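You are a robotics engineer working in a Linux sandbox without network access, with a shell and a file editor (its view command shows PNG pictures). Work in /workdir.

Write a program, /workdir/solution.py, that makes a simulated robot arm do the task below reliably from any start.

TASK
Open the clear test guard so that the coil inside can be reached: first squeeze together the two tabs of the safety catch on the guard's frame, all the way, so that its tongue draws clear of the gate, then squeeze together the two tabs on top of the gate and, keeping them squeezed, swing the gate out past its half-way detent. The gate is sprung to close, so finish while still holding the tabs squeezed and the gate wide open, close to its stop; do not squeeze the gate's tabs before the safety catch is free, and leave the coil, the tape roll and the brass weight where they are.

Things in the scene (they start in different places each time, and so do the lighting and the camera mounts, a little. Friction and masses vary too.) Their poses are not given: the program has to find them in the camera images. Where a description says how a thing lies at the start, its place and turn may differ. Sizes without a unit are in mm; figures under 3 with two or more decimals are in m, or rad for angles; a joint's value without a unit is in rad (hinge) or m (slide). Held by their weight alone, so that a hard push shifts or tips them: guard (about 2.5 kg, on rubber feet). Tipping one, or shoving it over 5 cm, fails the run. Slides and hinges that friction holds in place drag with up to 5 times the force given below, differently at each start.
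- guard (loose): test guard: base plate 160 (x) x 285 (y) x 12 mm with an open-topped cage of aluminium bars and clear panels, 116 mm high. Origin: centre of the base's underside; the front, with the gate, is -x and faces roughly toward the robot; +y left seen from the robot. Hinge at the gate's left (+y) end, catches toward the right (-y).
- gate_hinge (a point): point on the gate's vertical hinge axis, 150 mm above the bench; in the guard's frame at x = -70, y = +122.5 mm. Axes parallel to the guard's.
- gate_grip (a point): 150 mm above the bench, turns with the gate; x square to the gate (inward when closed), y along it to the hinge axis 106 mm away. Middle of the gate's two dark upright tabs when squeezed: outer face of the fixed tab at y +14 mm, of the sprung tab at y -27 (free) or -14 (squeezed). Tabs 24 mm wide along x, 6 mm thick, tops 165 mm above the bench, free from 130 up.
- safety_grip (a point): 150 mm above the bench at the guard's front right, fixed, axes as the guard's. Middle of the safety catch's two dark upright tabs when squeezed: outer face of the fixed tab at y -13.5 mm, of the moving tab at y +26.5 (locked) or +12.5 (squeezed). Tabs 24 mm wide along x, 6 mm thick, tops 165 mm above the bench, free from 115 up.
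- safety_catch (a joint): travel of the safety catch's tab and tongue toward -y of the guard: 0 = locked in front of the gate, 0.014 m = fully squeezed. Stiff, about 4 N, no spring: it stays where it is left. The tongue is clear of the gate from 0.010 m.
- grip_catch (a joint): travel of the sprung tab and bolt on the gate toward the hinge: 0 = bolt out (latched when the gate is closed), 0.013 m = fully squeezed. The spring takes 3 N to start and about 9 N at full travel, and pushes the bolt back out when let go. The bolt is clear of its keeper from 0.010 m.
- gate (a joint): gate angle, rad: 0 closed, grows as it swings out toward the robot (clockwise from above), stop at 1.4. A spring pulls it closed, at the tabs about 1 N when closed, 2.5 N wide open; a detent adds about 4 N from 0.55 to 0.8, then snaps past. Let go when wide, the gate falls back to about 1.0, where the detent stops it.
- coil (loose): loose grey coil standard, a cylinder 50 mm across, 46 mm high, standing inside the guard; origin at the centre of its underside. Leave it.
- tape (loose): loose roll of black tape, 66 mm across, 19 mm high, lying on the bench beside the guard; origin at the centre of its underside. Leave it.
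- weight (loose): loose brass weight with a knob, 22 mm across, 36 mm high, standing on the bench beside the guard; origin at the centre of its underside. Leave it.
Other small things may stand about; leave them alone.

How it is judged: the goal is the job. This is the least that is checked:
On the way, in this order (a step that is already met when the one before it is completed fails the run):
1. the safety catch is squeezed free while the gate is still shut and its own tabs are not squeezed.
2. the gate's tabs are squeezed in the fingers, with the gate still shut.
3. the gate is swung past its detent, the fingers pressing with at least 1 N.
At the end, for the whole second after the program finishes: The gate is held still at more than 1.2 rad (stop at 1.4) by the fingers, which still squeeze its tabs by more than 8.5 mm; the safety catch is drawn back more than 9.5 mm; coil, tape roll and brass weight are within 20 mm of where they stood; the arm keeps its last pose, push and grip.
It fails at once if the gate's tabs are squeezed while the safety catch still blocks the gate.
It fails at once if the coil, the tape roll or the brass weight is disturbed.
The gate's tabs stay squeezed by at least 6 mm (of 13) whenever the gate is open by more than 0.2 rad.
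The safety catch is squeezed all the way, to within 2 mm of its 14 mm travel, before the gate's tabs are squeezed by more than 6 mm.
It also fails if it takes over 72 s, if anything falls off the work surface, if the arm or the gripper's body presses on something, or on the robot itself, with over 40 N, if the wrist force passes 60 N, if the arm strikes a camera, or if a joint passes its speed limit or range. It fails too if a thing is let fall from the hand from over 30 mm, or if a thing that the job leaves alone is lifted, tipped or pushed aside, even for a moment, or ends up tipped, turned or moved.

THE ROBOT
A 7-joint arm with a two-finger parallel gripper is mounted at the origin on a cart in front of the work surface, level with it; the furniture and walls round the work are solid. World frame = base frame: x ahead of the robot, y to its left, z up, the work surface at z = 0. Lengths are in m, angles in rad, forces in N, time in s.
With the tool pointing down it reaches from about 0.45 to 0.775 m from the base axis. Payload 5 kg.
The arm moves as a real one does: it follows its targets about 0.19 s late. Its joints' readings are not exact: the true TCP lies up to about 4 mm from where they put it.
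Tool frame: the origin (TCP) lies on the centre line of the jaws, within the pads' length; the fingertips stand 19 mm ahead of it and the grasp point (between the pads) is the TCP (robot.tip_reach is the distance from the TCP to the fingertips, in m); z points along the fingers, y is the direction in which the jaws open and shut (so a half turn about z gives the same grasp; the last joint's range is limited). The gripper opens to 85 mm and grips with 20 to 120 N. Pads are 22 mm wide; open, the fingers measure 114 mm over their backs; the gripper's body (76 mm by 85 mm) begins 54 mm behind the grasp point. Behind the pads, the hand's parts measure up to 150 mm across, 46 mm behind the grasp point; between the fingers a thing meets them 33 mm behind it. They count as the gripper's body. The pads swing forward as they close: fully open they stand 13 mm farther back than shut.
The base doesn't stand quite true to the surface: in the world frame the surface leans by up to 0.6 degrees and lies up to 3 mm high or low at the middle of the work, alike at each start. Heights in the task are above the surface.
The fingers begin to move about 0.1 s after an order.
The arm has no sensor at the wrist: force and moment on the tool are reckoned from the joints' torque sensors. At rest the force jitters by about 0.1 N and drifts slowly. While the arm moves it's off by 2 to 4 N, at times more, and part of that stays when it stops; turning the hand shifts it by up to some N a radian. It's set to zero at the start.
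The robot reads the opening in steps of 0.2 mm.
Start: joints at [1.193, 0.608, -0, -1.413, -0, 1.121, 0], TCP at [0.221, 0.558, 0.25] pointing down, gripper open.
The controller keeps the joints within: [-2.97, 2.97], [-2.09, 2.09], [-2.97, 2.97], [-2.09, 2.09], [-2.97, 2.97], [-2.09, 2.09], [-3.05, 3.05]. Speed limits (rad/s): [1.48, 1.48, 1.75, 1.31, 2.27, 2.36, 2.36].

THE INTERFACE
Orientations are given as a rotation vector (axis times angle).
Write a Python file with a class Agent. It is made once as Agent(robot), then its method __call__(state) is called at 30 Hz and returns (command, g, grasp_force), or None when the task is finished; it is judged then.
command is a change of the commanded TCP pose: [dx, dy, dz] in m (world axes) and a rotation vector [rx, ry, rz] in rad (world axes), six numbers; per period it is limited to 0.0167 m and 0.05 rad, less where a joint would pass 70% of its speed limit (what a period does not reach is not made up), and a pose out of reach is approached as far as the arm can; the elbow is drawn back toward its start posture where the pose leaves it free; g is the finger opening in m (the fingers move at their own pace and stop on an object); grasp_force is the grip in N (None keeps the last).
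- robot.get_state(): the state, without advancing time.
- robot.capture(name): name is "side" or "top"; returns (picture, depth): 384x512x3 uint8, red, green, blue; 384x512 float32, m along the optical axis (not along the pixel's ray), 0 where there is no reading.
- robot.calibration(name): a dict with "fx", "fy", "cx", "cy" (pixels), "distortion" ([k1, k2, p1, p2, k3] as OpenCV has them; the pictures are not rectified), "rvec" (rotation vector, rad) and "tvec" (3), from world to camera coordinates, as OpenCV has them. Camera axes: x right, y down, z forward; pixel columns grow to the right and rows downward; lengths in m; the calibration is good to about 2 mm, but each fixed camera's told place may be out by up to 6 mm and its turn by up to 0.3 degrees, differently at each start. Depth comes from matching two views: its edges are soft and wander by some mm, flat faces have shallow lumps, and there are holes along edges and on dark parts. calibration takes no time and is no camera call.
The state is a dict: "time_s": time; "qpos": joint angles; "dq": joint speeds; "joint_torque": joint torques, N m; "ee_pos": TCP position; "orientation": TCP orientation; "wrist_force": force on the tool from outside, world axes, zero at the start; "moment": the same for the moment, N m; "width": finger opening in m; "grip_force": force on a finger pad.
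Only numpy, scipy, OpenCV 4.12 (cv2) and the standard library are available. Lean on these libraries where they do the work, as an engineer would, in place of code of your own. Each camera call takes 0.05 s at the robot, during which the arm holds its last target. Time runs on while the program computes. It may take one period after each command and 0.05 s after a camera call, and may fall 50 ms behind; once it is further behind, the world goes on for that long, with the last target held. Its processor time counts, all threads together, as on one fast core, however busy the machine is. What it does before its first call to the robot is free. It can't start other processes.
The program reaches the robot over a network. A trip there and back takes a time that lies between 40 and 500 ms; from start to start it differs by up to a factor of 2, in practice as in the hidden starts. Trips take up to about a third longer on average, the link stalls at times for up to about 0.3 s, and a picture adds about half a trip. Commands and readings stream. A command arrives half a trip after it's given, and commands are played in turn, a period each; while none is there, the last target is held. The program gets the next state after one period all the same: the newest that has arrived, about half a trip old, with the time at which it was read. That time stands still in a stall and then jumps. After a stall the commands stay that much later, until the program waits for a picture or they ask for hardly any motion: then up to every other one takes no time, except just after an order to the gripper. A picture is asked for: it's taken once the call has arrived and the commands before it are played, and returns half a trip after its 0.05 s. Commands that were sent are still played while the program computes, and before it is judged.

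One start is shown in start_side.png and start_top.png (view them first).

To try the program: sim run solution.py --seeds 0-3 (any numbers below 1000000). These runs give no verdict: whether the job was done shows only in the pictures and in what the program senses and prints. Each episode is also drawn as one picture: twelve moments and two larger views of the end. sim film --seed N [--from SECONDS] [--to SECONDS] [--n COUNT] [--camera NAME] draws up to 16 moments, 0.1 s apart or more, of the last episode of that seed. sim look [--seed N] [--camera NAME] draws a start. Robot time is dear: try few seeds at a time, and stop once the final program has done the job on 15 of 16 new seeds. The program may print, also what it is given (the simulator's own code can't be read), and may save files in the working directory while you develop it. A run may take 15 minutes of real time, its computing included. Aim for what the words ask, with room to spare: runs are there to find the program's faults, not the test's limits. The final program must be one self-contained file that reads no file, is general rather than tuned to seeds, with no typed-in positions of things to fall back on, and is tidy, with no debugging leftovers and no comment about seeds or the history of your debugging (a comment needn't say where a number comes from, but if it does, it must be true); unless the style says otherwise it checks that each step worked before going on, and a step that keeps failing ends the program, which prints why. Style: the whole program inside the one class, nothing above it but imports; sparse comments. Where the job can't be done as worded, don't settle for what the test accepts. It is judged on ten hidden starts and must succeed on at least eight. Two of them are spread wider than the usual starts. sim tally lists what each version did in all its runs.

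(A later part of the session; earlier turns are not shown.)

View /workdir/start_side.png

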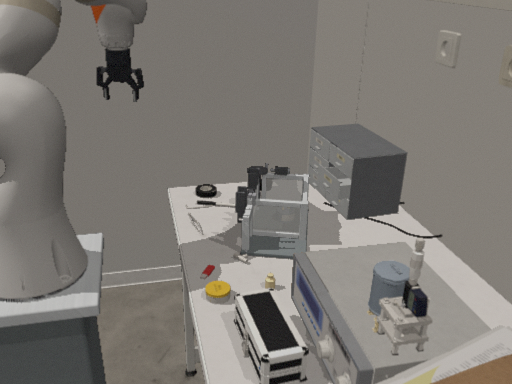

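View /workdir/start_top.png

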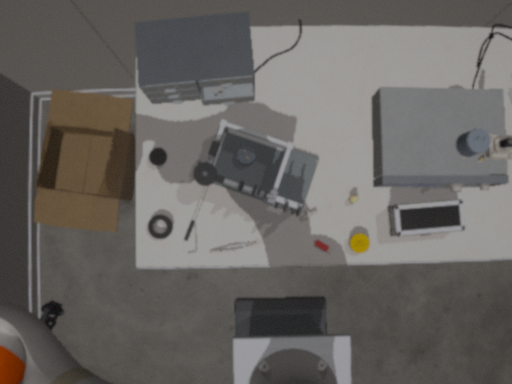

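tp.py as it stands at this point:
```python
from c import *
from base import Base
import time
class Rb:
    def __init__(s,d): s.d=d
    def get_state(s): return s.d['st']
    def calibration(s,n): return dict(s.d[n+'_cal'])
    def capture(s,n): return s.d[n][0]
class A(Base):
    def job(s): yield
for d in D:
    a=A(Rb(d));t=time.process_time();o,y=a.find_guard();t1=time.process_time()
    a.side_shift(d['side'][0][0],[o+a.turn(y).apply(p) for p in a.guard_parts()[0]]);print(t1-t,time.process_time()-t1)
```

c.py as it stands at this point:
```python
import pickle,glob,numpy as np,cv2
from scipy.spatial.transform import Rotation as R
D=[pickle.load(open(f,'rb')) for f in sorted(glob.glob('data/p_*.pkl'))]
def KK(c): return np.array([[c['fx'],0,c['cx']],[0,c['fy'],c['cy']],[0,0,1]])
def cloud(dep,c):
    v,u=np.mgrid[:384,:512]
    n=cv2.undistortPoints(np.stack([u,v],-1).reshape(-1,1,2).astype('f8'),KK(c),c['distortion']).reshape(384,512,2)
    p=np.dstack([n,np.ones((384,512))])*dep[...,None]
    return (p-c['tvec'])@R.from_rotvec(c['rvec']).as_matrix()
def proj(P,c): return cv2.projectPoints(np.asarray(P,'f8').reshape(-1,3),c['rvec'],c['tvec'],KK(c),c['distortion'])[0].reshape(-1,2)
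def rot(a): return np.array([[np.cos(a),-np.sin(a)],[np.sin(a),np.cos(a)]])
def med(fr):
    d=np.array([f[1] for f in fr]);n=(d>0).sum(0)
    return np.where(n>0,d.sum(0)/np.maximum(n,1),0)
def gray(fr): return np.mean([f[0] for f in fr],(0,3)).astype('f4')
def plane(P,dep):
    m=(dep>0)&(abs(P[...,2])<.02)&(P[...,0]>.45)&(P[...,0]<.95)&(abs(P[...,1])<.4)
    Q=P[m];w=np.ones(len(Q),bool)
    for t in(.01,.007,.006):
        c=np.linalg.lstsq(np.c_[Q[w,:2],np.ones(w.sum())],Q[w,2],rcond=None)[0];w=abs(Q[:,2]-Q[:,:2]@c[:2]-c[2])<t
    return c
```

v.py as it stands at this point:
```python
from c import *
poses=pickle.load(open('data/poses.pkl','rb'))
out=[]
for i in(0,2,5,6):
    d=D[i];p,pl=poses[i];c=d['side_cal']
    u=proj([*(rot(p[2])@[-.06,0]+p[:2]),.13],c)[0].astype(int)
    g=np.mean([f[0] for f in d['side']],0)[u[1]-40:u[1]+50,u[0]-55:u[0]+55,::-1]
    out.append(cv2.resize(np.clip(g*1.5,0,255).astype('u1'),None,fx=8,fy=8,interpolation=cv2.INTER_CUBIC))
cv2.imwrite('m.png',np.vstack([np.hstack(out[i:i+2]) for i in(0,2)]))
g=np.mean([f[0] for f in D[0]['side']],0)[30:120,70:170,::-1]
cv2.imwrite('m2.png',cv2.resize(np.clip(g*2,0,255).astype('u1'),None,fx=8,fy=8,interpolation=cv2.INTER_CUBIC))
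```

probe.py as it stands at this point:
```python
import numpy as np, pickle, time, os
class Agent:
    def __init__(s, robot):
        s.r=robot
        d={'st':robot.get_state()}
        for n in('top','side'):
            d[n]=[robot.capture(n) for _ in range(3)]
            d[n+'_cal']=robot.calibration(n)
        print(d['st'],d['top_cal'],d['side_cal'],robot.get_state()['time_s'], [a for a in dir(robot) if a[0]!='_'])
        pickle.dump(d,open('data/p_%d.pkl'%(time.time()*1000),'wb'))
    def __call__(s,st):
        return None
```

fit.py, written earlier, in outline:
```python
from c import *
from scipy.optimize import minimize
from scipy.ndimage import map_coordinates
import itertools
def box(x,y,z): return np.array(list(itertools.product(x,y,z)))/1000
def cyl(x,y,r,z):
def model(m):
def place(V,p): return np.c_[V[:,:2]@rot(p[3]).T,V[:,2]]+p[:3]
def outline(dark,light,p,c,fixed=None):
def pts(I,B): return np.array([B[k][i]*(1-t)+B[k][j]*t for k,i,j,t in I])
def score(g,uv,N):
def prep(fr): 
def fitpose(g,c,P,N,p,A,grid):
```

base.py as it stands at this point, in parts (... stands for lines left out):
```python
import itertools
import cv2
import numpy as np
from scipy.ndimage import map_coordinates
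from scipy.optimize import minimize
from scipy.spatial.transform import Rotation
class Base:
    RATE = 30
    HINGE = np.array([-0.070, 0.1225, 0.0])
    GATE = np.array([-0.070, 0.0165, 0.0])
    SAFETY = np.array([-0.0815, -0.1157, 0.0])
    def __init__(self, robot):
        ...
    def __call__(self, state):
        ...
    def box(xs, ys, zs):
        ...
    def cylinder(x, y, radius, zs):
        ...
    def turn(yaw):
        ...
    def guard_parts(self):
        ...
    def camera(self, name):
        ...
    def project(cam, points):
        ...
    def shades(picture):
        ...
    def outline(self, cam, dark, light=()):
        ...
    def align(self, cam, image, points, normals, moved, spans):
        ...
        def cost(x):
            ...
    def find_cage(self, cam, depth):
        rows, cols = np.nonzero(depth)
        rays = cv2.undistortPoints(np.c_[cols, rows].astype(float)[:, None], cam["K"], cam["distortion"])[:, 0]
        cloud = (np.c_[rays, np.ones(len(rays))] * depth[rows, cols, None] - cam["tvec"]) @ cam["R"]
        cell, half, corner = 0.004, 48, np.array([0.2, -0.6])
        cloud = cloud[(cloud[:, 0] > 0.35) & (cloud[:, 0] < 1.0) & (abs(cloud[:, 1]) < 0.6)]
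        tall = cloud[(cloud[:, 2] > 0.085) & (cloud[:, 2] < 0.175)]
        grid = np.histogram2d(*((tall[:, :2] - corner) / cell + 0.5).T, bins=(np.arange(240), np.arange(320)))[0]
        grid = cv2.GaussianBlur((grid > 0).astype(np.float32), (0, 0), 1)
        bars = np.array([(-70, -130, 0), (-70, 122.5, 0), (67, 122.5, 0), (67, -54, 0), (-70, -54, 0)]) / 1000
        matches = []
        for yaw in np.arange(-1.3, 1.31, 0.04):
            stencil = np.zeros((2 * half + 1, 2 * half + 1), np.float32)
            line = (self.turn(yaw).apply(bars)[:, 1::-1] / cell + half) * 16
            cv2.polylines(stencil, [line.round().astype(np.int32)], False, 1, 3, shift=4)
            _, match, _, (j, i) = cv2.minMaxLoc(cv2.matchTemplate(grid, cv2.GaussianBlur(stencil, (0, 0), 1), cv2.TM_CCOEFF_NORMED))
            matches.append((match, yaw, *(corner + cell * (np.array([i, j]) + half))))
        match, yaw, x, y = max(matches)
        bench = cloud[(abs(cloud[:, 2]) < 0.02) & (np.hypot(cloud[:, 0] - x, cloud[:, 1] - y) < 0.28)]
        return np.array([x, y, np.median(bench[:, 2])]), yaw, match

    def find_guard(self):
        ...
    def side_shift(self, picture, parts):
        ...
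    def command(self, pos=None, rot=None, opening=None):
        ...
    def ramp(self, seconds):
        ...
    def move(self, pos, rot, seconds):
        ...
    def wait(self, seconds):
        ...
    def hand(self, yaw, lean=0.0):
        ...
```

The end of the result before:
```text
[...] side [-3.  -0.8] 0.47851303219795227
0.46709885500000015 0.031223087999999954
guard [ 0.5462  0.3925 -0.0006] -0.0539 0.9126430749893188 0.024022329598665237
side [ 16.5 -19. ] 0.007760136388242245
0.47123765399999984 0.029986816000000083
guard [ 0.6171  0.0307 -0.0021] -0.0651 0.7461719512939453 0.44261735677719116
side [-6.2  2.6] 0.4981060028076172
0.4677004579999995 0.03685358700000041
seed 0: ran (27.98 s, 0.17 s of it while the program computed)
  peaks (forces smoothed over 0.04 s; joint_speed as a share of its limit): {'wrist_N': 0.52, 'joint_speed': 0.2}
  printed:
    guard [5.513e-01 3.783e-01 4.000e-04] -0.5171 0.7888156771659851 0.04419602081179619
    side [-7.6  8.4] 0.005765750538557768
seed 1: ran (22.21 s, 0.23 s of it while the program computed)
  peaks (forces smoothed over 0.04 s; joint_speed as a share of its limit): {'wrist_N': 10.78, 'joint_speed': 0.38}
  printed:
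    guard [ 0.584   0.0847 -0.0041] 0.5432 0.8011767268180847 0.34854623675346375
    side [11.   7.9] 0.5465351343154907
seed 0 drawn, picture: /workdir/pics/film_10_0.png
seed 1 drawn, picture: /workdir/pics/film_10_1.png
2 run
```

```bash
cd /workdir; python3 - <<'E'
s=open('base.py').read()
s=s.replace("""            _, match, _, (j, i) = cv2.minMaxLoc(cv2.matchTemplate(grid, cv2.GaussianBlur(stencil, (0, 0), 1), cv2.TM_CCOEFF_NORMED))
""","""            stencil = cv2.GaussianBlur(stencil, (0, 0), 1)
            _, match, _, (j, i) = cv2.minMaxLoc(cv2.matchTemplate(grid, stencil / stencil.sum(), cv2.TM_CCOEFF))
""")
open('base.py','w').write(s)
E
python3 tp.py | grep -v '^0'
cat > v.py <<'E'
from c import *
np.set_printoptions(precision=2,suppress=True,linewidth=200)
f=sorted(glob.glob('data/e1_*'));E=[pickle.load(open(x,'rb')) for x in f];e=max(E,key=lambda e:e['g'][1])
T=R.from_rotvec([0,0,e['g'][1]]).inv()
for i,(st,p,r,g,tag) in enumerate(e['log']):
    if i%(10 if tag in('go','down','close') and st['grip_force']<.01 else 3)==0: print(i,tag,'%.2f'%st['time_s'],T.apply(st['ee_pos']-p)*1000,'g %.1f w %.1f gf %.1f'%(g*1000,st['width']*1000,st['grip_force']),T.apply(st['wrist_force']),T.apply(st['moment']))
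out=[cv2.resize(np.clip(p[0][0][40:240,170:350,::-1]*1.7,0,255).astype('u1'),None,fx=5,fy=5,interpolation=cv2.INTER_CUBIC) for p in e['pics']]
cv2.imwrite('m.png',np.hstack(out));cv2.imwrite('m2.png',e['pics'][0][1][0][...,::-1])
E
python3 v.py
```

View /workdir/m.png

View /workdir/pics/film_10_1.png

```text
guard [0.574  0.0692 0.0014] 0.3434 0.5280370116233826 0.448275089263916
side [2.3 9.2] 0.5141718983650208
guard [ 0.6774 -0.0031  0.0014] 0.0705 0.5147861242294312 0.39975157380104065
side [-3.7  8.1] 0.5203143358230591
guard [ 0.584   0.0847 -0.0041] 0.5432 0.5138407349586487 0.3485495448112488
side [11.   7.9] 0.5441578030586243
guard [ 6.391e-01  5.400e-02 -1.000e-04] 0.0924 0.521287202835083 0.35064321756362915
side [-4.4  0.6] 0.6149005889892578
guard [ 0.6981 -0.3326 -0.0052] 1.1715 0.5105984807014465 0.023676633834838867
side [ 0.9 25.2] 0.06700531393289566
guard [ 0.7018 -0.3404 -0.0015] 1.0791 0.49967825412750244 0.030650800094008446
side [-3.7 23.4] 0.0815194621682167
guard [ 0.7074 -0.3478  0.0035] 1.0082 0.5097046494483948 0.025128137320280075
side [-2.8 23.2] 0.07602757960557938
guard [ 7.095e-01 -3.404e-01 -5.000e-04] 1.0977 0.5107179880142212 0.03125196695327759
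side [-13.8  21.4] 0.06673580408096313
0 go 0.00 [0.   0.17 0.01] g 85.0 w 85.4 gf 0.0 [0. 0. 0.] [-0.   -0.01  0.  ]
10 go 1.45 [ 0.35 20.85  0.9 ] g 85.0 w 85.4 gf 0.0 [ 0.04  0.04 -0.  ] [0.   0.   0.01]
20 go 1.78 [ 1.1  67.65  2.89] g 85.0 w 84.9 gf 0.0 [-0.14  1.59  0.06] [0.05 0.   0.07]
30 go 2.11 [  2.06 116.45   5.01] g 85.0 w 84.9 gf 0.0 [ 0.68  1.68 -0.3 ] [ 0.05 -0.    0.04]
40 go 2.41 [  3.1  160.68   6.95] g 85.0 w 84.9 gf 0.0 [ 1.6   3.59 -0.68] [0.1  0.03 0.23]
50 go 2.76 [  3.81 179.31   7.78] g 85.0 w 84.9 gf 0.0 [ 0.36  2.   -0.6 ] [0.04 0.07 0.13]
60 go 3.12 [  3.98 177.07   7.66] g 85.0 w 84.9 gf 0.0 [ 0.9   1.28 -0.14] [0.03 0.   0.14]
70 go 3.38 [  4.3 192.9   8.3] g 85.0 w 84.9 gf 0.0 [-0.01  2.6   0.05] [ 0.07 -0.02  0.21]
80 go 3.77 [  3.42 144.06   6.24] g 85.0 w 84.9 gf 0.0 [ 0.73  3.68 -2.43] [0.11 0.18 0.33]
90 go 4.12 [ 2.3  95.81  4.2 ] g 85.0 w 84.9 gf 0.0 [ 0.53  1.23 -1.04] [0.04 0.09 0.15]
100 go 4.42 [ 1.14 47.29  2.09] g 85.0 w 84.9 gf 0.0 [-2.23  1.18 -1.03] [0.04 0.16 0.11]
110 go 4.78 [0.18 7.94 0.34] g 85.0 w 84.9 gf 0.0 [-0.85  1.93  0.11] [0.03 0.01 0.18]
120 go 5.12 [-0.    0.25  0.01] g 85.0 w 84.9 gf 0.0 [-0.75  1.48  1.12] [ 0.   -0.06  0.11]
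130 go 5.44 [ 0.    0.01 -0.  ] g 85.0 w 84.9 gf 0.0 [-0.67  1.66  1.35] [ 0.01 -0.08  0.11]
140 down 6.82 [ 0.01 -0.    1.74] g 70.0 w 84.9 gf 0.0 [-0.85  1.72  1.33] [ 0.01 -0.08  0.12]
150 down 7.16 [ 0.04  0.04 14.36] g 70.0 w 80.6 gf 0.0 [-0.89  1.76  1.31] [ 0.02 -0.08  0.12]
160 down 7.50 [ 0.03  0.01 28.07] g 70.0 w 70.1 gf 0.0 [-1.67  1.64  1.96] [-0.01 -0.12  0.1 ]
170 down 7.83 [ 0.04 -0.02 32.85] g 70.0 w 70.1 gf 0.0 [-0.77  0.84  2.57] [-0.04 -0.16  0.04]
180 down 8.15 [ 0.02 -0.02 22.28] g 70.0 w 70.1 gf 0.0 [0.08 0.49 2.79] [-0.06 -0.23  0.05]
190 down 8.51 [0.  0.  5.3] g 70.0 w 70.1 gf 0.0 [-1.1   0.85  1.87] [-0.02 -0.13  0.05]
200 down 8.82 [0.   0.02 0.28] g 70.0 w 70.1 gf 0.0 [-1.4   1.31  1.98] [-0.02 -0.13  0.07]
210 down 9.15 [ 0.02 -0.    0.02] g 70.0 w 70.1 gf 0.0 [-1.32  1.31  2.08] [-0.02 -0.13  0.07]
220 down 9.50 [0.01 0.   0.  ] g 70.0 w 70.1 gf 0.0 [-1.3   1.37  2.01] [-0.02 -0.13  0.07]
230 down 10.42 [-0.02 -0.01 -0.  ] g 70.0 w 70.1 gf 0.0 [-1.32  1.36  2.17] [-0.02 -0.13  0.07]
240 down 10.75 [ 0.01 -0.01  0.01] g 70.0 w 70.1 gf 0.0 [-1.15  1.37  2.18] [-0.02 -0.14  0.08]
250 close 11.08 [0.02 0.02 0.  ] g 68.8 w 70.1 gf 0.0 [-1.03  1.43  2.28] [-0.02 -0.14  0.09]
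260 close 11.40 [ 0.   -0.    0.01] g 67.5 w 69.4 gf 0.0 [-1.01  1.33  2.19] [-0.02 -0.14  0.08]
270 close 11.74 [0.   0.   0.01] g 66.1 w 68.2 gf 0.0 [-0.96  1.27  2.09] [-0.02 -0.14  0.08]
280 close 12.07 [ 0.   -0.    0.01] g 64.8 w 66.9 gf 0.0 [-1.08  1.15  2.09] [-0.02 -0.14  0.08]
290 close 12.41 [ 0.   -0.01  0.  ] g 63.5 w 65.4 gf 0.0 [-1.09  1.28  2.15] [-0.02 -0.13  0.07]
300 close 12.69 [ 0.01  0.   -0.  ] g 62.1 w 64.3 gf 0.0 [-1.05  1.37  2.28] [-0.02 -0.15  0.08]
310 close 13.03 [ 0.02 -0.    0.01] g 60.8 w 63.0 gf 0.0 [-1.07  1.32  2.16] [-0.03 -0.14  0.08]
320 close 13.41 [ 0.01  0.01 -0.  ] g 59.5 w 61.5 gf 0.0 [-1.09  1.24  2.11] [-0.02 -0.14  0.07]
330 close 13.72 [0.01 0.   0.01] g 58.1 w 60.2 gf 0.0 [-1.04  1.3   2.13] [-0.02 -0.15  0.08]
340 close 14.07 [ 0.01 -0.01  0.  ] g 56.8 w 58.9 gf 0.0 [-1.06  1.3   2.14] [-0.02 -0.14  0.09]
348 close 14.35 [-0.   -0.01  0.  ] g 55.7 w 57.6 gf 0.1 [-1.07  1.14  2.28] [-0.07 -0.13  0.08]
351 close 14.42 [ 0.01 -0.06  0.03] g 55.3 w 57.4 gf 0.7 [-1.5   0.16  3.08] [-0.34 -0.05  0.08]
354 hold 14.54 [ 0.01 -0.24  0.1 ] g 55.3 w 57.0 gf 1.3 [-1.74 -1.09  4.11] [-0.61  0.05  0.1 ]
357 hold 14.65 [ 0.02 -0.39  0.17] g 55.3 w 56.5 gf 2.4 [-2.3  -3.03  5.86] [-1.13  0.2   0.11]
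360 hold 14.73 [ 0.02 -0.5   0.23] g 55.3 w 56.3 gf 2.7 [-2.5  -3.86  6.37] [-1.27  0.22  0.1 ]
363 hold 14.85 [ 0.03 -0.66  0.29] g 55.3 w 55.7 gf 3.9 [-3.04 -5.76  8.12] [-1.79  0.38  0.11]
366 hold 14.93 [ 0.03 -0.79  0.35] g 55.3 w 55.5 gf 4.2 [-3.36 -6.38  8.5 ] [-1.92  0.4   0.13]
369 hold 15.04 [ 0.03 -0.81  0.36] g 55.3 w 55.5 gf 4.1 [-3.14 -6.26  8.25] [-1.88  0.38  0.13]
372 hold 15.15 [ 0.02 -0.81  0.34] g 55.3 w 55.5 gf 4.1 [-3.24 -6.27  8.18] [-1.88  0.38  0.13]
375 hold 15.24 [ 0.03 -0.81  0.35] g 55.3 w 55.5 gf 4.1 [-3.12 -6.23  8.22] [-1.88  0.39  0.12]
378 hold 15.32 [ 0.02 -0.81  0.35] g 55.3 w 55.5 gf 4.1 [-3.1  -6.24  8.1 ] [-1.88  0.38  0.12]
381 hold 15.39 [ 0.02 -0.81  0.35] g 55.3 w 55.5 gf 4.1 [-3.24 -6.25  8.27] [-1.88  0.39  0.12]
384 hold 15.47 [ 0.02 -0.81  0.35] g 55.3 w 55.5 gf 4.1 [-3.2  -6.29  8.18] [-1.89  0.38  0.12]
387 hold 15.59 [ 0.02 -0.8   0.35] g 55.3 w 55.5 gf 4.1 [-3.19 -6.31  8.14] [-1.89  0.39  0.12]
390 hold 15.68 [ 0.02 -0.81  0.35] g 55.3 w 55.5 gf 4.1 [-3.21 -6.32  8.19] [-1.88  0.39  0.12]
393 hold 15.83 [ 0.03 -0.82  0.36] g 55.3 w 55.5 gf 4.1 [-3.21 -6.26  8.18] [-1.88  0.39  0.13]
396 hold 15.93 [ 0.03 -0.81  0.36] g 55.3 w 55.5 gf 4.1 [-3.27 -6.24  8.15] [-1.88  0.39  0.12]
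399 step0 16.04 [ 0.02 -0.67  0.35] g 55.3 w 55.5 gf 4.1 [-3.29 -6.21  8.09] [-1.88  0.39  0.12]
402 step0 16.15 [ 0.02 -0.36  0.35] g 55.3 w 55.5 gf 4.1 [-3.18 -6.28  8.14] [-1.88  0.4   0.12]
405 step0 16.24 [ 0.02 -0.13  0.36] g 55.3 w 55.5 gf 4.1 [-3.32 -6.23  8.2 ] [-1.89  0.39  0.12]
408 step0 16.35 [ 0.03 -0.11  0.35] g 55.3 w 55.5 gf 4.1 [-3.29 -6.28  8.09] [-1.87  0.39  0.12]
411 step0 16.42 [ 0.02 -0.12  0.36] g 55.3 w 55.5 gf 4.0 [-3.23 -6.11  8.17] [-1.86  0.39  0.12]
414 step0 16.50 [ 0.02 -0.15  0.35] g 55.3 w 55.5 gf 3.6 [-3.41 -5.17  8.32] [-1.66  0.42  0.11]
417 step0 16.60 [ 0.02 -0.2   0.28] g 55.3 w 55.5 gf 2.7 [-2.59 -3.29  6.54] [-1.25  0.2   0.14]
420 step0 16.73 [ 0.05 -0.28  0.22] g 55.3 w 55.5 gf 1.9 [-1.82 -1.58  5.01] [-0.87  0.01  0.16]
423 step0 16.80 [ 0.06 -0.31  0.19] g 55.3 w 55.5 gf 1.7 [-1.79 -1.33  4.81] [-0.79  0.    0.15]
426 step0 16.89 [ 0.06 -0.32  0.18] g 55.3 w 55.5 gf 1.6 [-1.72 -1.09  4.85] [-0.75  0.02  0.15]
429 step0 17.04 [ 0.05 -0.32  0.17] g 55.3 w 55.5 gf 1.6 [-1.97 -1.1   4.81] [-0.75  0.03  0.14]
432 step0 17.13 [ 0.03 -0.32  0.17] g 55.3 w 55.5 gf 1.6 [-2.02 -1.09  4.9 ] [-0.75  0.04  0.15]
435 step0 17.22 [ 0.04 -0.35  0.17] g 55.3 w 55.5 gf 1.7 [-2.06 -1.17  4.95] [-0.77  0.05  0.15]
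438 step0 17.35 [ 0.03 -0.35  0.17] g 55.3 w 55.5 gf 1.7 [-2.16 -1.3   4.92] [-0.81  0.09  0.14]
441 step0 17.44 [ 0.03 -0.35  0.17] g 55.3 w 55.5 gf 1.7 [-2.15 -1.33  4.96] [-0.8   0.09  0.14]
444 step1 17.51 [ 0.04 -0.29  0.18] g 55.3 w 55.5 gf 1.7 [-2.13 -1.31  4.85] [-0.8   0.09  0.14]
447 step1 17.64 [ 0.03 -0.    0.18] g 55.3 w 55.5 gf 1.7 [-2.13 -1.31  4.93] [-0.8   0.09  0.15]
450 step1 17.71 [0.03 0.28 0.18] g 55.3 w 55.5 gf 1.7 [-2.17 -1.28  4.91] [-0.8   0.08  0.15]
453 step1 17.81 [0.03 0.35 0.17] g 55.3 w 55.5 gf 1.7 [-2.13 -1.29  5.03] [-0.8   0.09  0.15]
456 step1 17.93 [0.04 0.34 0.18] g 55.3 w 55.5 gf 1.7 [-2.17 -1.26  4.98] [-0.79  0.08  0.15]
459 step1 18.05 [0.06 0.32 0.16] g 55.3 w 55.5 gf 1.3 [-1.66 -0.29  3.99] [-0.58 -0.01  0.15]
462 step1 18.13 [0.05 0.26 0.1 ] g 55.3 w 55.3 gf 0.6 [-1.27  0.91  2.95] [-0.29 -0.11  0.15]
465 step1 18.25 [0.01 0.15 0.02] g 55.3 w 55.3 gf 0.0 [-1.34  1.87  1.95] [-0.   -0.12  0.12]
468 step1 18.35 [0.01 0.06 0.01] g 55.3 w 55.3 gf 0.0 [-1.39  1.88  1.99] [ 0.   -0.12  0.12]
471 step1 18.41 [0.02 0.03 0.01] g 55.3 w 55.3 gf 0.0 [-1.47  1.9   2.  ] [ 0.   -0.11  0.12]
474 step1 18.48 [0.01 0.01 0.01] g 55.3 w 55.3 gf 0.0 [-1.54  1.95  1.98] [-0.   -0.11  0.12]
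477 step1 18.62 [0.01 0.   0.01] g 55.3 w 55.3 gf 0.0 [-1.55  1.94  1.89] [ 0.01 -0.11  0.12]
480 step1 18.75 [ 0.01 -0.01  0.01] g 55.3 w 55.3 gf 0.0 [-1.51  1.9   1.95] [ 0.   -0.11  0.11]
483 step1 18.82 [ 0.   -0.01  0.01] g 55.3 w 55.3 gf 0.0 [-1.54  1.95  1.91] [ 0.01 -0.1   0.12]
486 step1 18.91 [ 0.   -0.    0.01] g 55.3 w 55.3 gf 0.0 [-1.52  1.88  1.89] [-0.   -0.11  0.12]
489 step2 19.03 [ 0.    0.02 -0.  ] g 55.3 w 55.3 gf 0.0 [-1.6   1.88  2.01] [-0.   -0.11  0.11]
492 step2 19.12 [0.   0.24 0.01] g 55.3 w 55.3 gf 0.0 [-1.55  1.96  1.88] [ 0.   -0.12  0.11]
495 step2 19.21 [0.   0.56 0.01] g 55.3 w 55.3 gf 0.0 [-1.52  1.93  1.9 ] [ 0.   -0.11  0.12]
498 step2 19.35 [0.   0.7  0.01] g 55.3 w 55.3 gf 0.0 [-1.49  1.92  1.87] [ 0.   -0.11  0.11]
501 step2 19.42 [-0.01  0.69  0.01] g 55.3 w 55.3 gf 0.0 [-1.5   1.86  1.88] [ 0.   -0.12  0.11]
504 step2 19.50 [ 0.    0.69 -0.  ] g 55.3 w 55.3 gf 0.0 [-1.56  1.96  2.04] [-0.   -0.12  0.11]
507 step2 19.65 [-0.    0.48 -0.  ] g 55.3 w 55.3 gf 0.0 [-1.59  1.99  1.91] [ 0.   -0.11  0.12]
510 step2 19.75 [0.01 0.23 0.01] g 55.3 w 55.3 gf 0.0 [-1.91  1.95  1.79] [-0.   -0.08  0.11]
513 step2 19.85 [0.01 0.1  0.  ] g 55.3 w 55.3 gf 0.0 [-1.91  1.87  1.73] [ 0.01 -0.07  0.1 ]
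516 step2 19.93 [0.   0.03 0.01] g 55.3 w 55.3 gf 0.0 [-1.92  1.87  1.7 ] [ 0.01 -0.08  0.1 ]
519 step2 20.02 [0.01 0.03 0.  ] g 55.3 w 55.3 gf 0.0 [-1.91  1.92  1.64] [ 0.01 -0.08  0.1 ]
522 step2 20.07 [0.01 0.02 0.  ] g 55.3 w 55.3 gf 0.0 [-2.    1.84  1.66] [ 0.   -0.08  0.11]
525 step2 20.22 [0.01 0.   0.01] g 55.3 w 55.3 gf 0.0 [-1.93  1.96  1.66] [ 0.01 -0.07  0.1 ]
528 step2 20.35 [0.02 0.01 0.01] g 55.3 w 55.3 gf 0.0 [-1.92  1.84  1.59] [ 0.   -0.08  0.11]
531 step2 20.44 [ 0.01  0.   -0.  ] g 55.3 w 55.3 gf 0.0 [-1.89  1.89  1.63] [ 0.01 -0.08  0.1 ]
534 step2 20.54 [ 0.01 -0.01  0.01] g 55.3 w 55.3 gf 0.0 [-1.91  1.89  1.68] [ 0.   -0.08  0.11]
```

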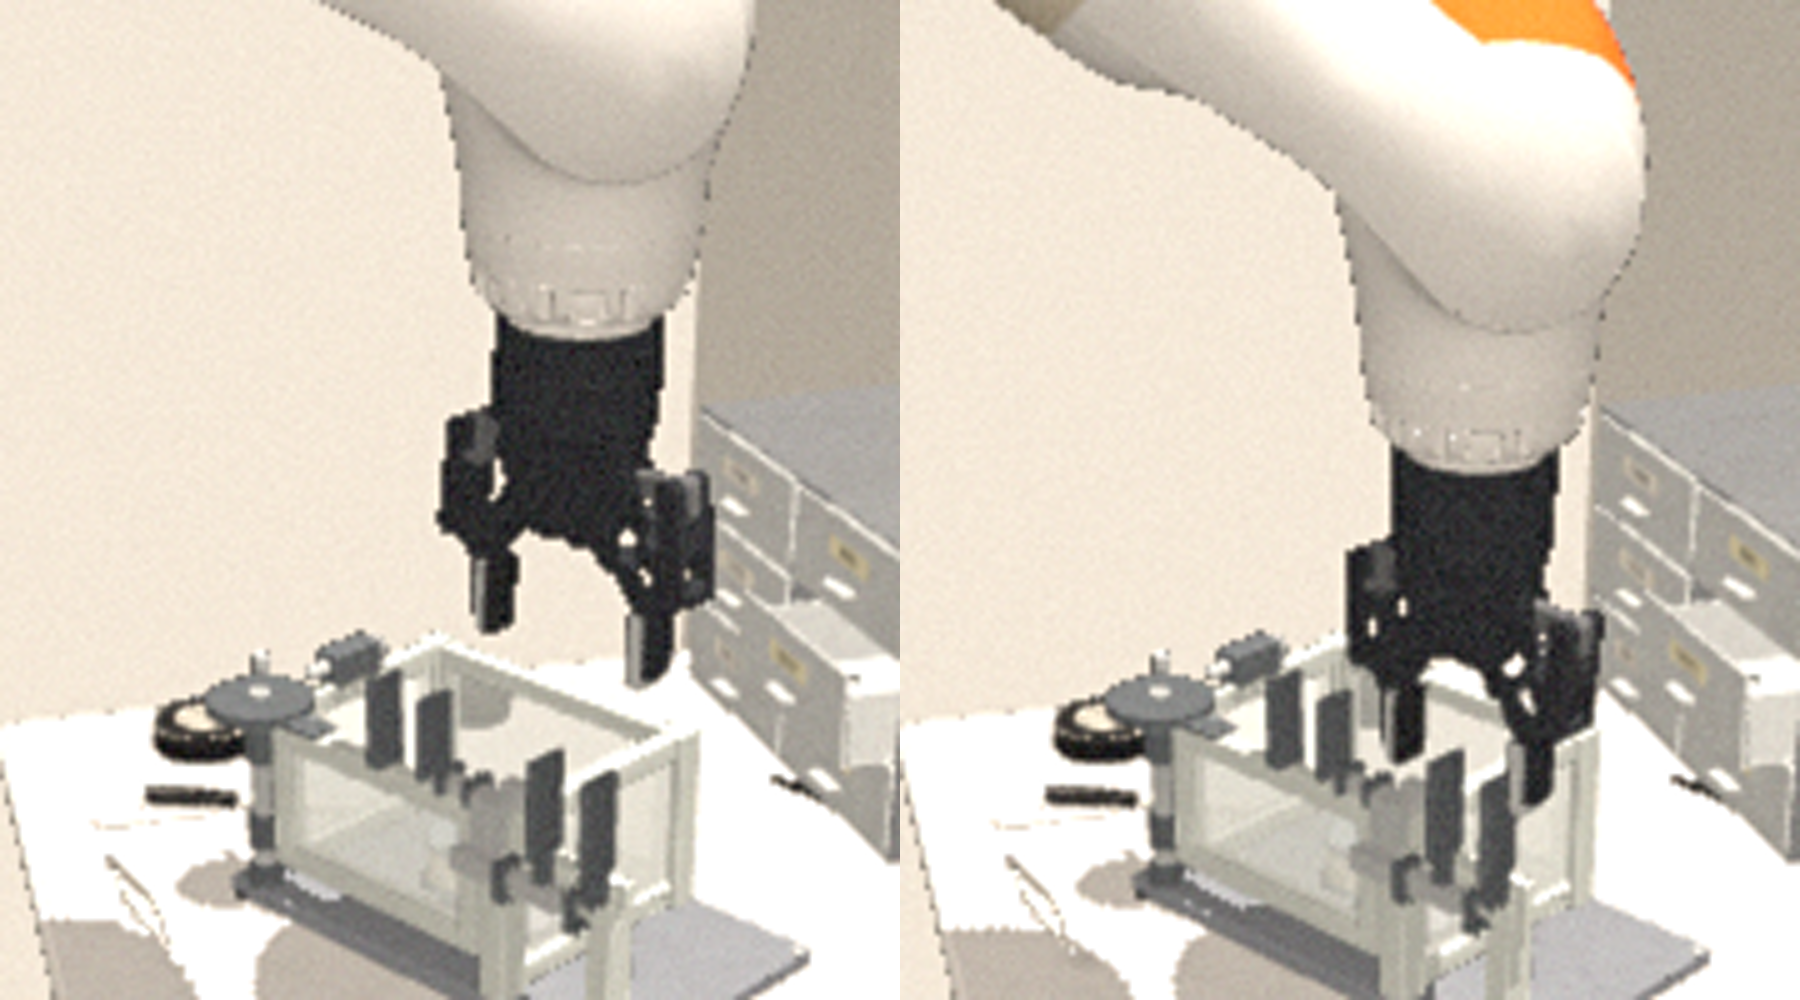

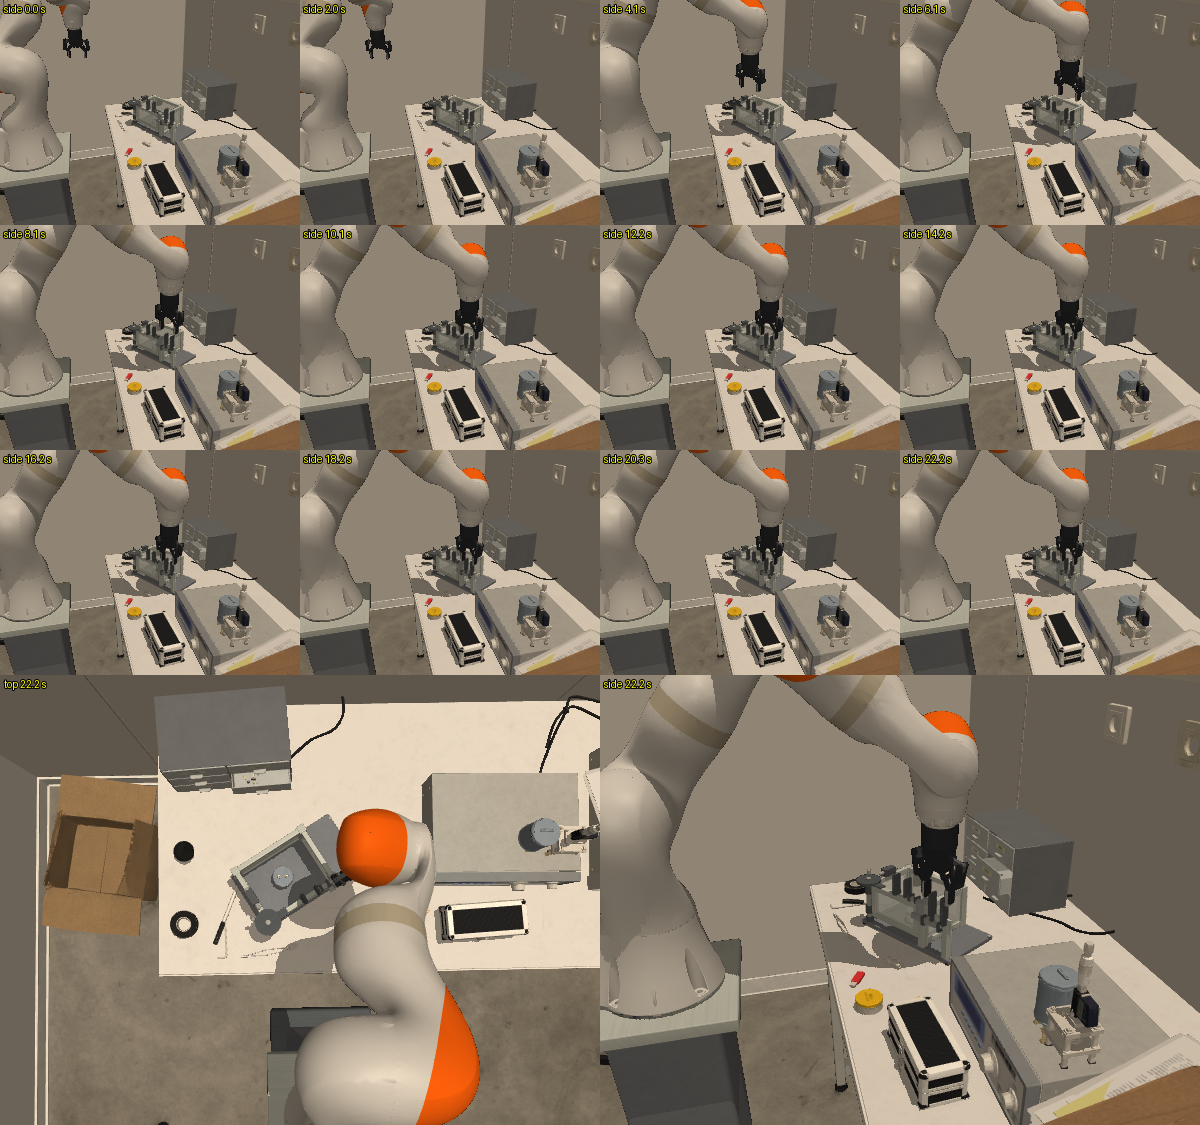

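```bash
cd /workdir; python3 - <<'E'
s=open('base.py').read()
a=s.index("            stencil = np.zeros((2 * half");b=s.index("            matches.append")
s=s[:a]+"""            line = (16 * (self.turn(yaw).apply(bars)[:, 1::-1] / cell + half)).round().astype(np.int32)
            bar, near, far = (cv2.polylines(np.zeros((2 * half + 1,) * 2, np.float32), [line], False, 1, thickness, shift=4)
                              for thickness in (2, 8, 16))
            stencil = bar / bar.sum() - (far - near) / (far - near).sum()
            _, match, _, (j, i) = cv2.minMaxLoc(cv2.matchTemplate(grid, stencil, cv2.TM_CCORR))
"""+s[b:]
s=s.replace("half, corner = 0.004, 48","half, corner = 0.004, 50")
open('base.py','w').write(s)
E
sed -i 's/range(3)/range(1)/; /print(/d' probe.py; sim run probe.py --seeds 8-23 | tail -1; python3 tp.py | grep -v '^0' | paste - -
cat > fh.py <<'E'
from c import *
from base import Base
from fit import box,cyl
class Rb:
    def __init__(s,c,st): s.c=c;s.st=st
    def get_state(s): return s.st
    def calibration(s,n): return dict(s.c)
class A(Base):
    def job(s): yield
S=[(d['side'][0][0],d['side_cal'],d['st']) for d in D[:12]]
for f in sorted(glob.glob('data/e1_*')):
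    e=pickle.load(open(f,'rb'));S+=[(e['pics'][0][0][0],e['cal'],e['pics'][0][2])]*3
m=dict(R=37.5,top=-150,Rf=35,zf=-152,y0=42.5,y1=55,w=11)
def model(m): return [cyl(0,0,m['R'],(m['top'],-70)),box((-m['w'],m['w']),(m['y0'],m['y1']),(-25,6)),box((-m['w'],m['w']),(-m['y0'],-m['y1']),(-25,6))],[cyl(0,0,m['Rf'],(m['zf']-15,m['zf']))]
def run(m,draw=False):
    tot=0;out=[]
    for pic,c,st in S[::1 if draw else 2]:
        a=A(Rb(c,st));cam=a.camera('side');dk,lt=([a.pos+a.rot.apply(p) for p in q] for q in model(m))
        P,N=a.outline(cam,dk,lt);x,sc=a.align(cam,a.shades(pic),P,N,lambda p,x:p+x@cam['R'][:2]/1000,(16,16));tot+=sc*len(P)
        if draw:
            print(x.round(1),round(sc,3))
            uv=a.project(cam,P+x@cam['R'][:2]/1000);u=np.maximum(uv.mean(0).astype(int)-[45,40],0)
            im=cv2.resize(np.clip(pic[u[1]:u[1]+100,u[0]:u[0]+90,::-1]*1.7,0,255).astype('u1'),None,fx=5,fy=5,interpolation=cv2.INTER_CUBIC)
            for q in (uv-u+.5)*5:
                if 0<=q[0]<449 and 0<=q[1]<499: im[int(q[1]):int(q[1])+2,int(q[0]):int(q[0])+2]=(0,0,255)
            out.append(im)
    if draw: cv2.imwrite('m.png',np.vstack([np.hstack(out[:4]),np.hstack([out[i] for i in(4,5,12,15)])]))
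    return tot
for it in range(3):
    for k in('zf','top','R','Rf','y0','y1','w'):
        m[k]=max(m[k]+np.array([-3,-1.5,-.5,0,.5,1.5,3]),key=lambda v:run({**m,k:v}))
    print(m)
run(m,True)
E
python3 fh.py
```

View /workdir/m.png

```text
16 run
guard [0.574  0.0692 0.0014] 0.3433 0.715325117111206 0.44827568531036377	side [2.3 9.2] 0.5142487287521362
guard [ 0.6774 -0.0031  0.0014] 0.0705 0.7112276554107666 0.39975157380104065	side [-3.7  8.1] 0.5203143358230591
guard [ 0.584   0.0847 -0.0041] 0.5432 0.6937316656112671 0.3485495448112488	side [11.   7.9] 0.5441578030586243
guard [ 6.391e-01  5.400e-02 -1.000e-04] 0.0924 0.7227150201797485 0.35064321756362915	side [-4.4  0.6] 0.6149005889892578
guard [ 0.6608  0.1087 -0.0045] 0.1601 0.6904129981994629 0.3749023377895355	side [4.3 2.8] 0.48464757204055786
guard [ 0.6486  0.24   -0.0019] -0.1057 0.6981089115142822 0.3889738917350769	side [-3.  -0.8] 0.47857025265693665
guard [ 0.6106 -0.0073  0.0014] 0.1717 0.6911181211471558 0.3741265535354614	side [2.3 2.2] 0.5677386522293091
guard [ 0.6171  0.0307 -0.0021] -0.0651 0.7046889662742615 0.44261735677719116	side [-6.2  2.6] 0.4981060028076172
guard [0.6325 0.0545 0.0034] 0.2024 0.7183997631072998 0.4174205958843231	side [-11.    9.5] 0.4942692220211029
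guard [5.802e-01 8.900e-02 4.000e-04] -0.434 0.7108922004699707 0.39585334062576294	side [ 6.6 -0.4] 0.5851845741271973
guard [ 0.56    0.0185 -0.0022] 0.3861 0.6940649747848511 0.4195333421230316	side [4.3 7.3] 0.5443703532218933
guard [ 0.6642 -0.0299 -0.0012] -0.4356 0.7201675176620483 0.36950111389160156	side [-2.3  0.1] 0.5950871706008911
guard [0.6523 0.1128 0.0047] 0.0272 0.7361013889312744 0.44511494040489197	side [-4.2  9. ] 0.5650316476821899
guard [ 0.6067  0.0451 -0.0029] -0.0997 0.6919726133346558 0.4151516258716583	side [-5.6  4.8] 0.5792732834815979
guard [ 0.7151 -0.0317  0.0024] 0.3717 0.7648885250091553 0.42209383845329285	side [ 2.  13.5] 0.6067782640457153
guard [0.5861 0.1002 0.0048] -0.5553 0.7622263431549072 0.36535581946372986	side [ 2.  12.8] 0.5873478055000305
guard [0.6403 0.0207 0.0044] -0.0813 0.7204571962356567 0.39219263195991516	side [ 3.4 13.9] 0.6463607549667358
guard [ 0.6502  0.1434 -0.0041] -0.1559 0.6957098841667175 0.41764765977859497	side [-4.7 -3.2] 0.5010583400726318
guard [ 0.5681  0.0423 -0.0019] 0.0078 0.6705123782157898 0.41955801844596863	side [3.5 3.8] 0.6020287871360779
guard [ 0.6241  0.0738 -0.0055] -0.1185 0.6408826112747192 0.45171019434928894	side [-2.   3.1] 0.6246470212936401
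guard [0.5953 0.0223 0.002 ] 0.3009 0.7510515451431274 0.36811545491218567	side [1.7 9.8] 0.5188034176826477
guard [0.6337 0.1718 0.0054] -0.301 0.7206888794898987 0.31166914105415344	side [-6.8 19.2] 0.5746514797210693
guard [ 0.6721 -0.0137  0.0066] 0.3474 0.7227922081947327 0.40502819418907166	side [0.9 8.2] 0.5134815573692322
guard [ 0.6561 -0.0171  0.0021] -0.2219 0.7126240134239197 0.37204813957214355	side [-5.3  5.8] 0.6321168541908264
{'R': np.float64(37.0), 'top': np.float64(-150.5), 'Rf': np.float64(32.0), 'zf': np.float64(-150.5), 'y0': np.float64(42.0), 'y1': np.float64(53.5), 'w': np.float64(10.5)}
{'R': np.float64(37.0), 'top': np.float64(-152.0), 'Rf': np.float64(30.5), 'zf': np.float64(-150.5), 'y0': np.float64(42.0), 'y1': np.float64(53.5), 'w': np.float64(10.5)}
{'R': np.float64(37.0), 'top': np.float64(-152.0), 'Rf': np.float64(30.0), 'zf': np.float64(-151.0), 'y0': np.float64(42.0), 'y1': np.float64(53.5), 'w': np.float64(10.5)}
[1.9 5.9] 0.413
[-4.2 -2.6] 0.43
[2.  0.8] 0.459
[-5.  -6.7] 0.468
[-7.1 -2.6] 0.399
[-9.3 -6.7] 0.392
[ 1.5 -4.4] 0.452
[-8.7 -2.5] 0.404
[-11.2  -5. ] 0.381
[-7.3 -7.9] 0.429
[-0.  2.] 0.402
[-6.2 -9.4] 0.405
[2.5 0.6] 0.388
[2.5 0.6] 0.388
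[2.5 0.6] 0.388
[-3.4 -1. ] 0.449
[-3.4 -1. ] 0.449
[-3.4 -1. ] 0.449
```

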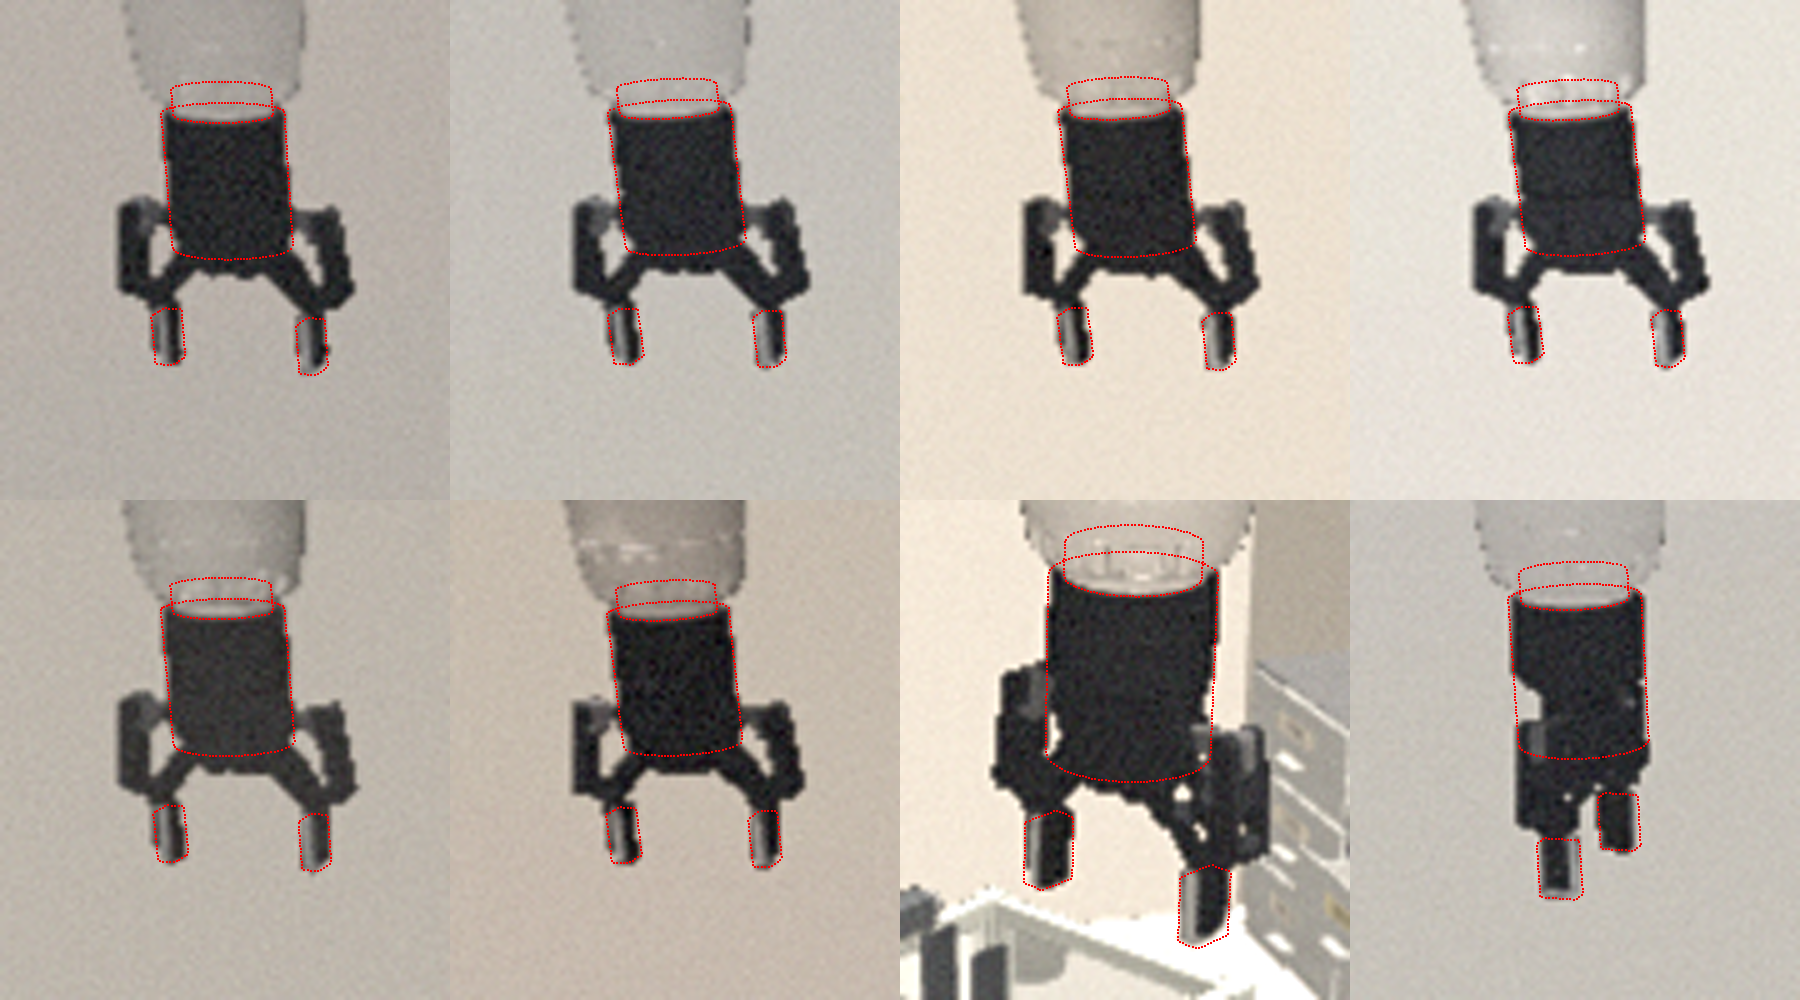

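```bash
cd /workdir; python3 tp.py | grep guard > g.txt; cat > v.py <<'E'
from c import *
import re
e=pickle.load(open(sorted(glob.glob('data/e1_*'))[0],'rb'))
for st,*_ in e['log'][::40][:6]:
    z=R.from_rotvec(st['orientation']).apply([0,0,1]);w=st['ee_pos']-.2804*z-[0,0,.36]
    print(np.linalg.norm(w).round(4),np.sqrt(.42**2+.4**2+2*.42*.4*np.cos(st['qpos'][3])).round(4))
for l in open('g.txt'):
    x,y,z,yaw=map(float,re.sub(r'[\[\]]',' ',l).split()[1:5]);h=np.array([x,y])+rot(yaw)@[-.07,.1225]
    a=yaw-np.linspace(0,1.34,15);p=h+.106*np.c_[np.sin(a),-np.cos(a)]
    f=lambda L:np.hypot(np.linalg.norm(p+.28*np.sin(L)*np.c_[np.cos(a),np.sin(a)],axis=1),.152+.28*np.cos(L)-.36).min()
    print(x,y,yaw,'r',np.linalg.norm(p,axis=1).min().round(3),[float(f(np.radians(L)).round(3)) for L in(-30,-15,0,15,25,35)],'q7',(a[-1]-np.arctan2(p[-1,1],p[-1,0])).round(2))
E
python3 v.py
```

```text
0.6238 0.6238
0.5723 0.5723
0.5124 0.5124
0.595 0.595
0.5938 0.5938
0.584 0.584
0.574 0.0692 0.3433 r 0.392 [0.32, 0.371, 0.398, 0.424, 0.444, 0.467] q7 -1.26
0.6774 -0.0031 0.0705 r 0.505 [0.436, 0.485, 0.51, 0.523, 0.536, 0.55] q7 -1.43
0.584 0.0847 0.5432 r 0.393 [0.312, 0.363, 0.4, 0.441, 0.47, 0.499] q7 -1.0
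0.6391 0.054 0.0924 r 0.477 [0.409, 0.459, 0.483, 0.489, 0.498, 0.509] q7 -1.54
0.6608 0.1087 0.1601 r 0.507 [0.438, 0.488, 0.512, 0.518, 0.526, 0.537] q7 -1.54
0.6486 0.24 -0.1057 r 0.592 [0.523, 0.573, 0.596, 0.575, 0.557, 0.544] q7 -2.08
0.6106 -0.0073 0.1717 r 0.427 [0.357, 0.407, 0.433, 0.456, 0.474, 0.494] q7 -1.31
0.6171 0.0307 -0.0651 r 0.471 [0.403, 0.453, 0.477, 0.472, 0.473, 0.478] q7 -1.71
0.6325 0.0545 0.2024 r 0.458 [0.389, 0.439, 0.464, 0.48, 0.495, 0.512] q7 -1.39
0.5802 0.089 -0.434 r 0.507 [0.442, 0.489, 0.512, 0.488, 0.463, 0.443] q7 -2.27
0.56 0.0185 0.3861 r 0.365 [0.288, 0.339, 0.372, 0.41, 0.437, 0.464] q7 -1.08
0.6642 -0.0299 -0.4356 r 0.556 [0.488, 0.537, 0.56, 0.541, 0.527, 0.517] q7 -2.01
0.6523 0.1128 0.0272 r 0.518 [0.45, 0.5, 0.523, 0.517, 0.517, 0.52] q7 -1.72
0.6067 0.0451 -0.0997 r 0.47 [0.402, 0.452, 0.476, 0.466, 0.464, 0.466] q7 -1.79
0.7151 -0.0317 0.3717 r 0.518 [0.434, 0.484, 0.523, 0.566, 0.595, 0.624] q7 -0.96
0.5861 0.1002 -0.5553 r 0.533 [0.474, 0.514, 0.537, 0.514, 0.484, 0.457] q7 -2.41
0.6403 0.0207 -0.0813 r 0.493 [0.425, 0.475, 0.498, 0.494, 0.496, 0.501] q7 -1.69
0.6502 0.1434 -0.1559 r 0.554 [0.486, 0.535, 0.559, 0.54, 0.527, 0.518] q7 -1.99
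0.5681 0.0423 0.0078 r 0.418 [0.35, 0.4, 0.424, 0.422, 0.425, 0.433] q7 -1.67
0.6241 0.0738 -0.1185 r 0.499 [0.43, 0.48, 0.504, 0.491, 0.485, 0.483] q7 -1.85
0.5953 0.0223 0.3009 r 0.406 [0.333, 0.383, 0.412, 0.442, 0.465, 0.488] q7 -1.2
0.6337 0.1718 -0.301 r 0.572 [0.505, 0.553, 0.577, 0.553, 0.53, 0.511] q7 -2.21
0.6721 -0.0137 0.3474 r 0.476 [0.396, 0.446, 0.482, 0.521, 0.548, 0.576] q7 -1.03
0.6561 -0.0171 -0.2219 r 0.52 [0.452, 0.501, 0.525, 0.515, 0.512, 0.513] q7 -1.79
```

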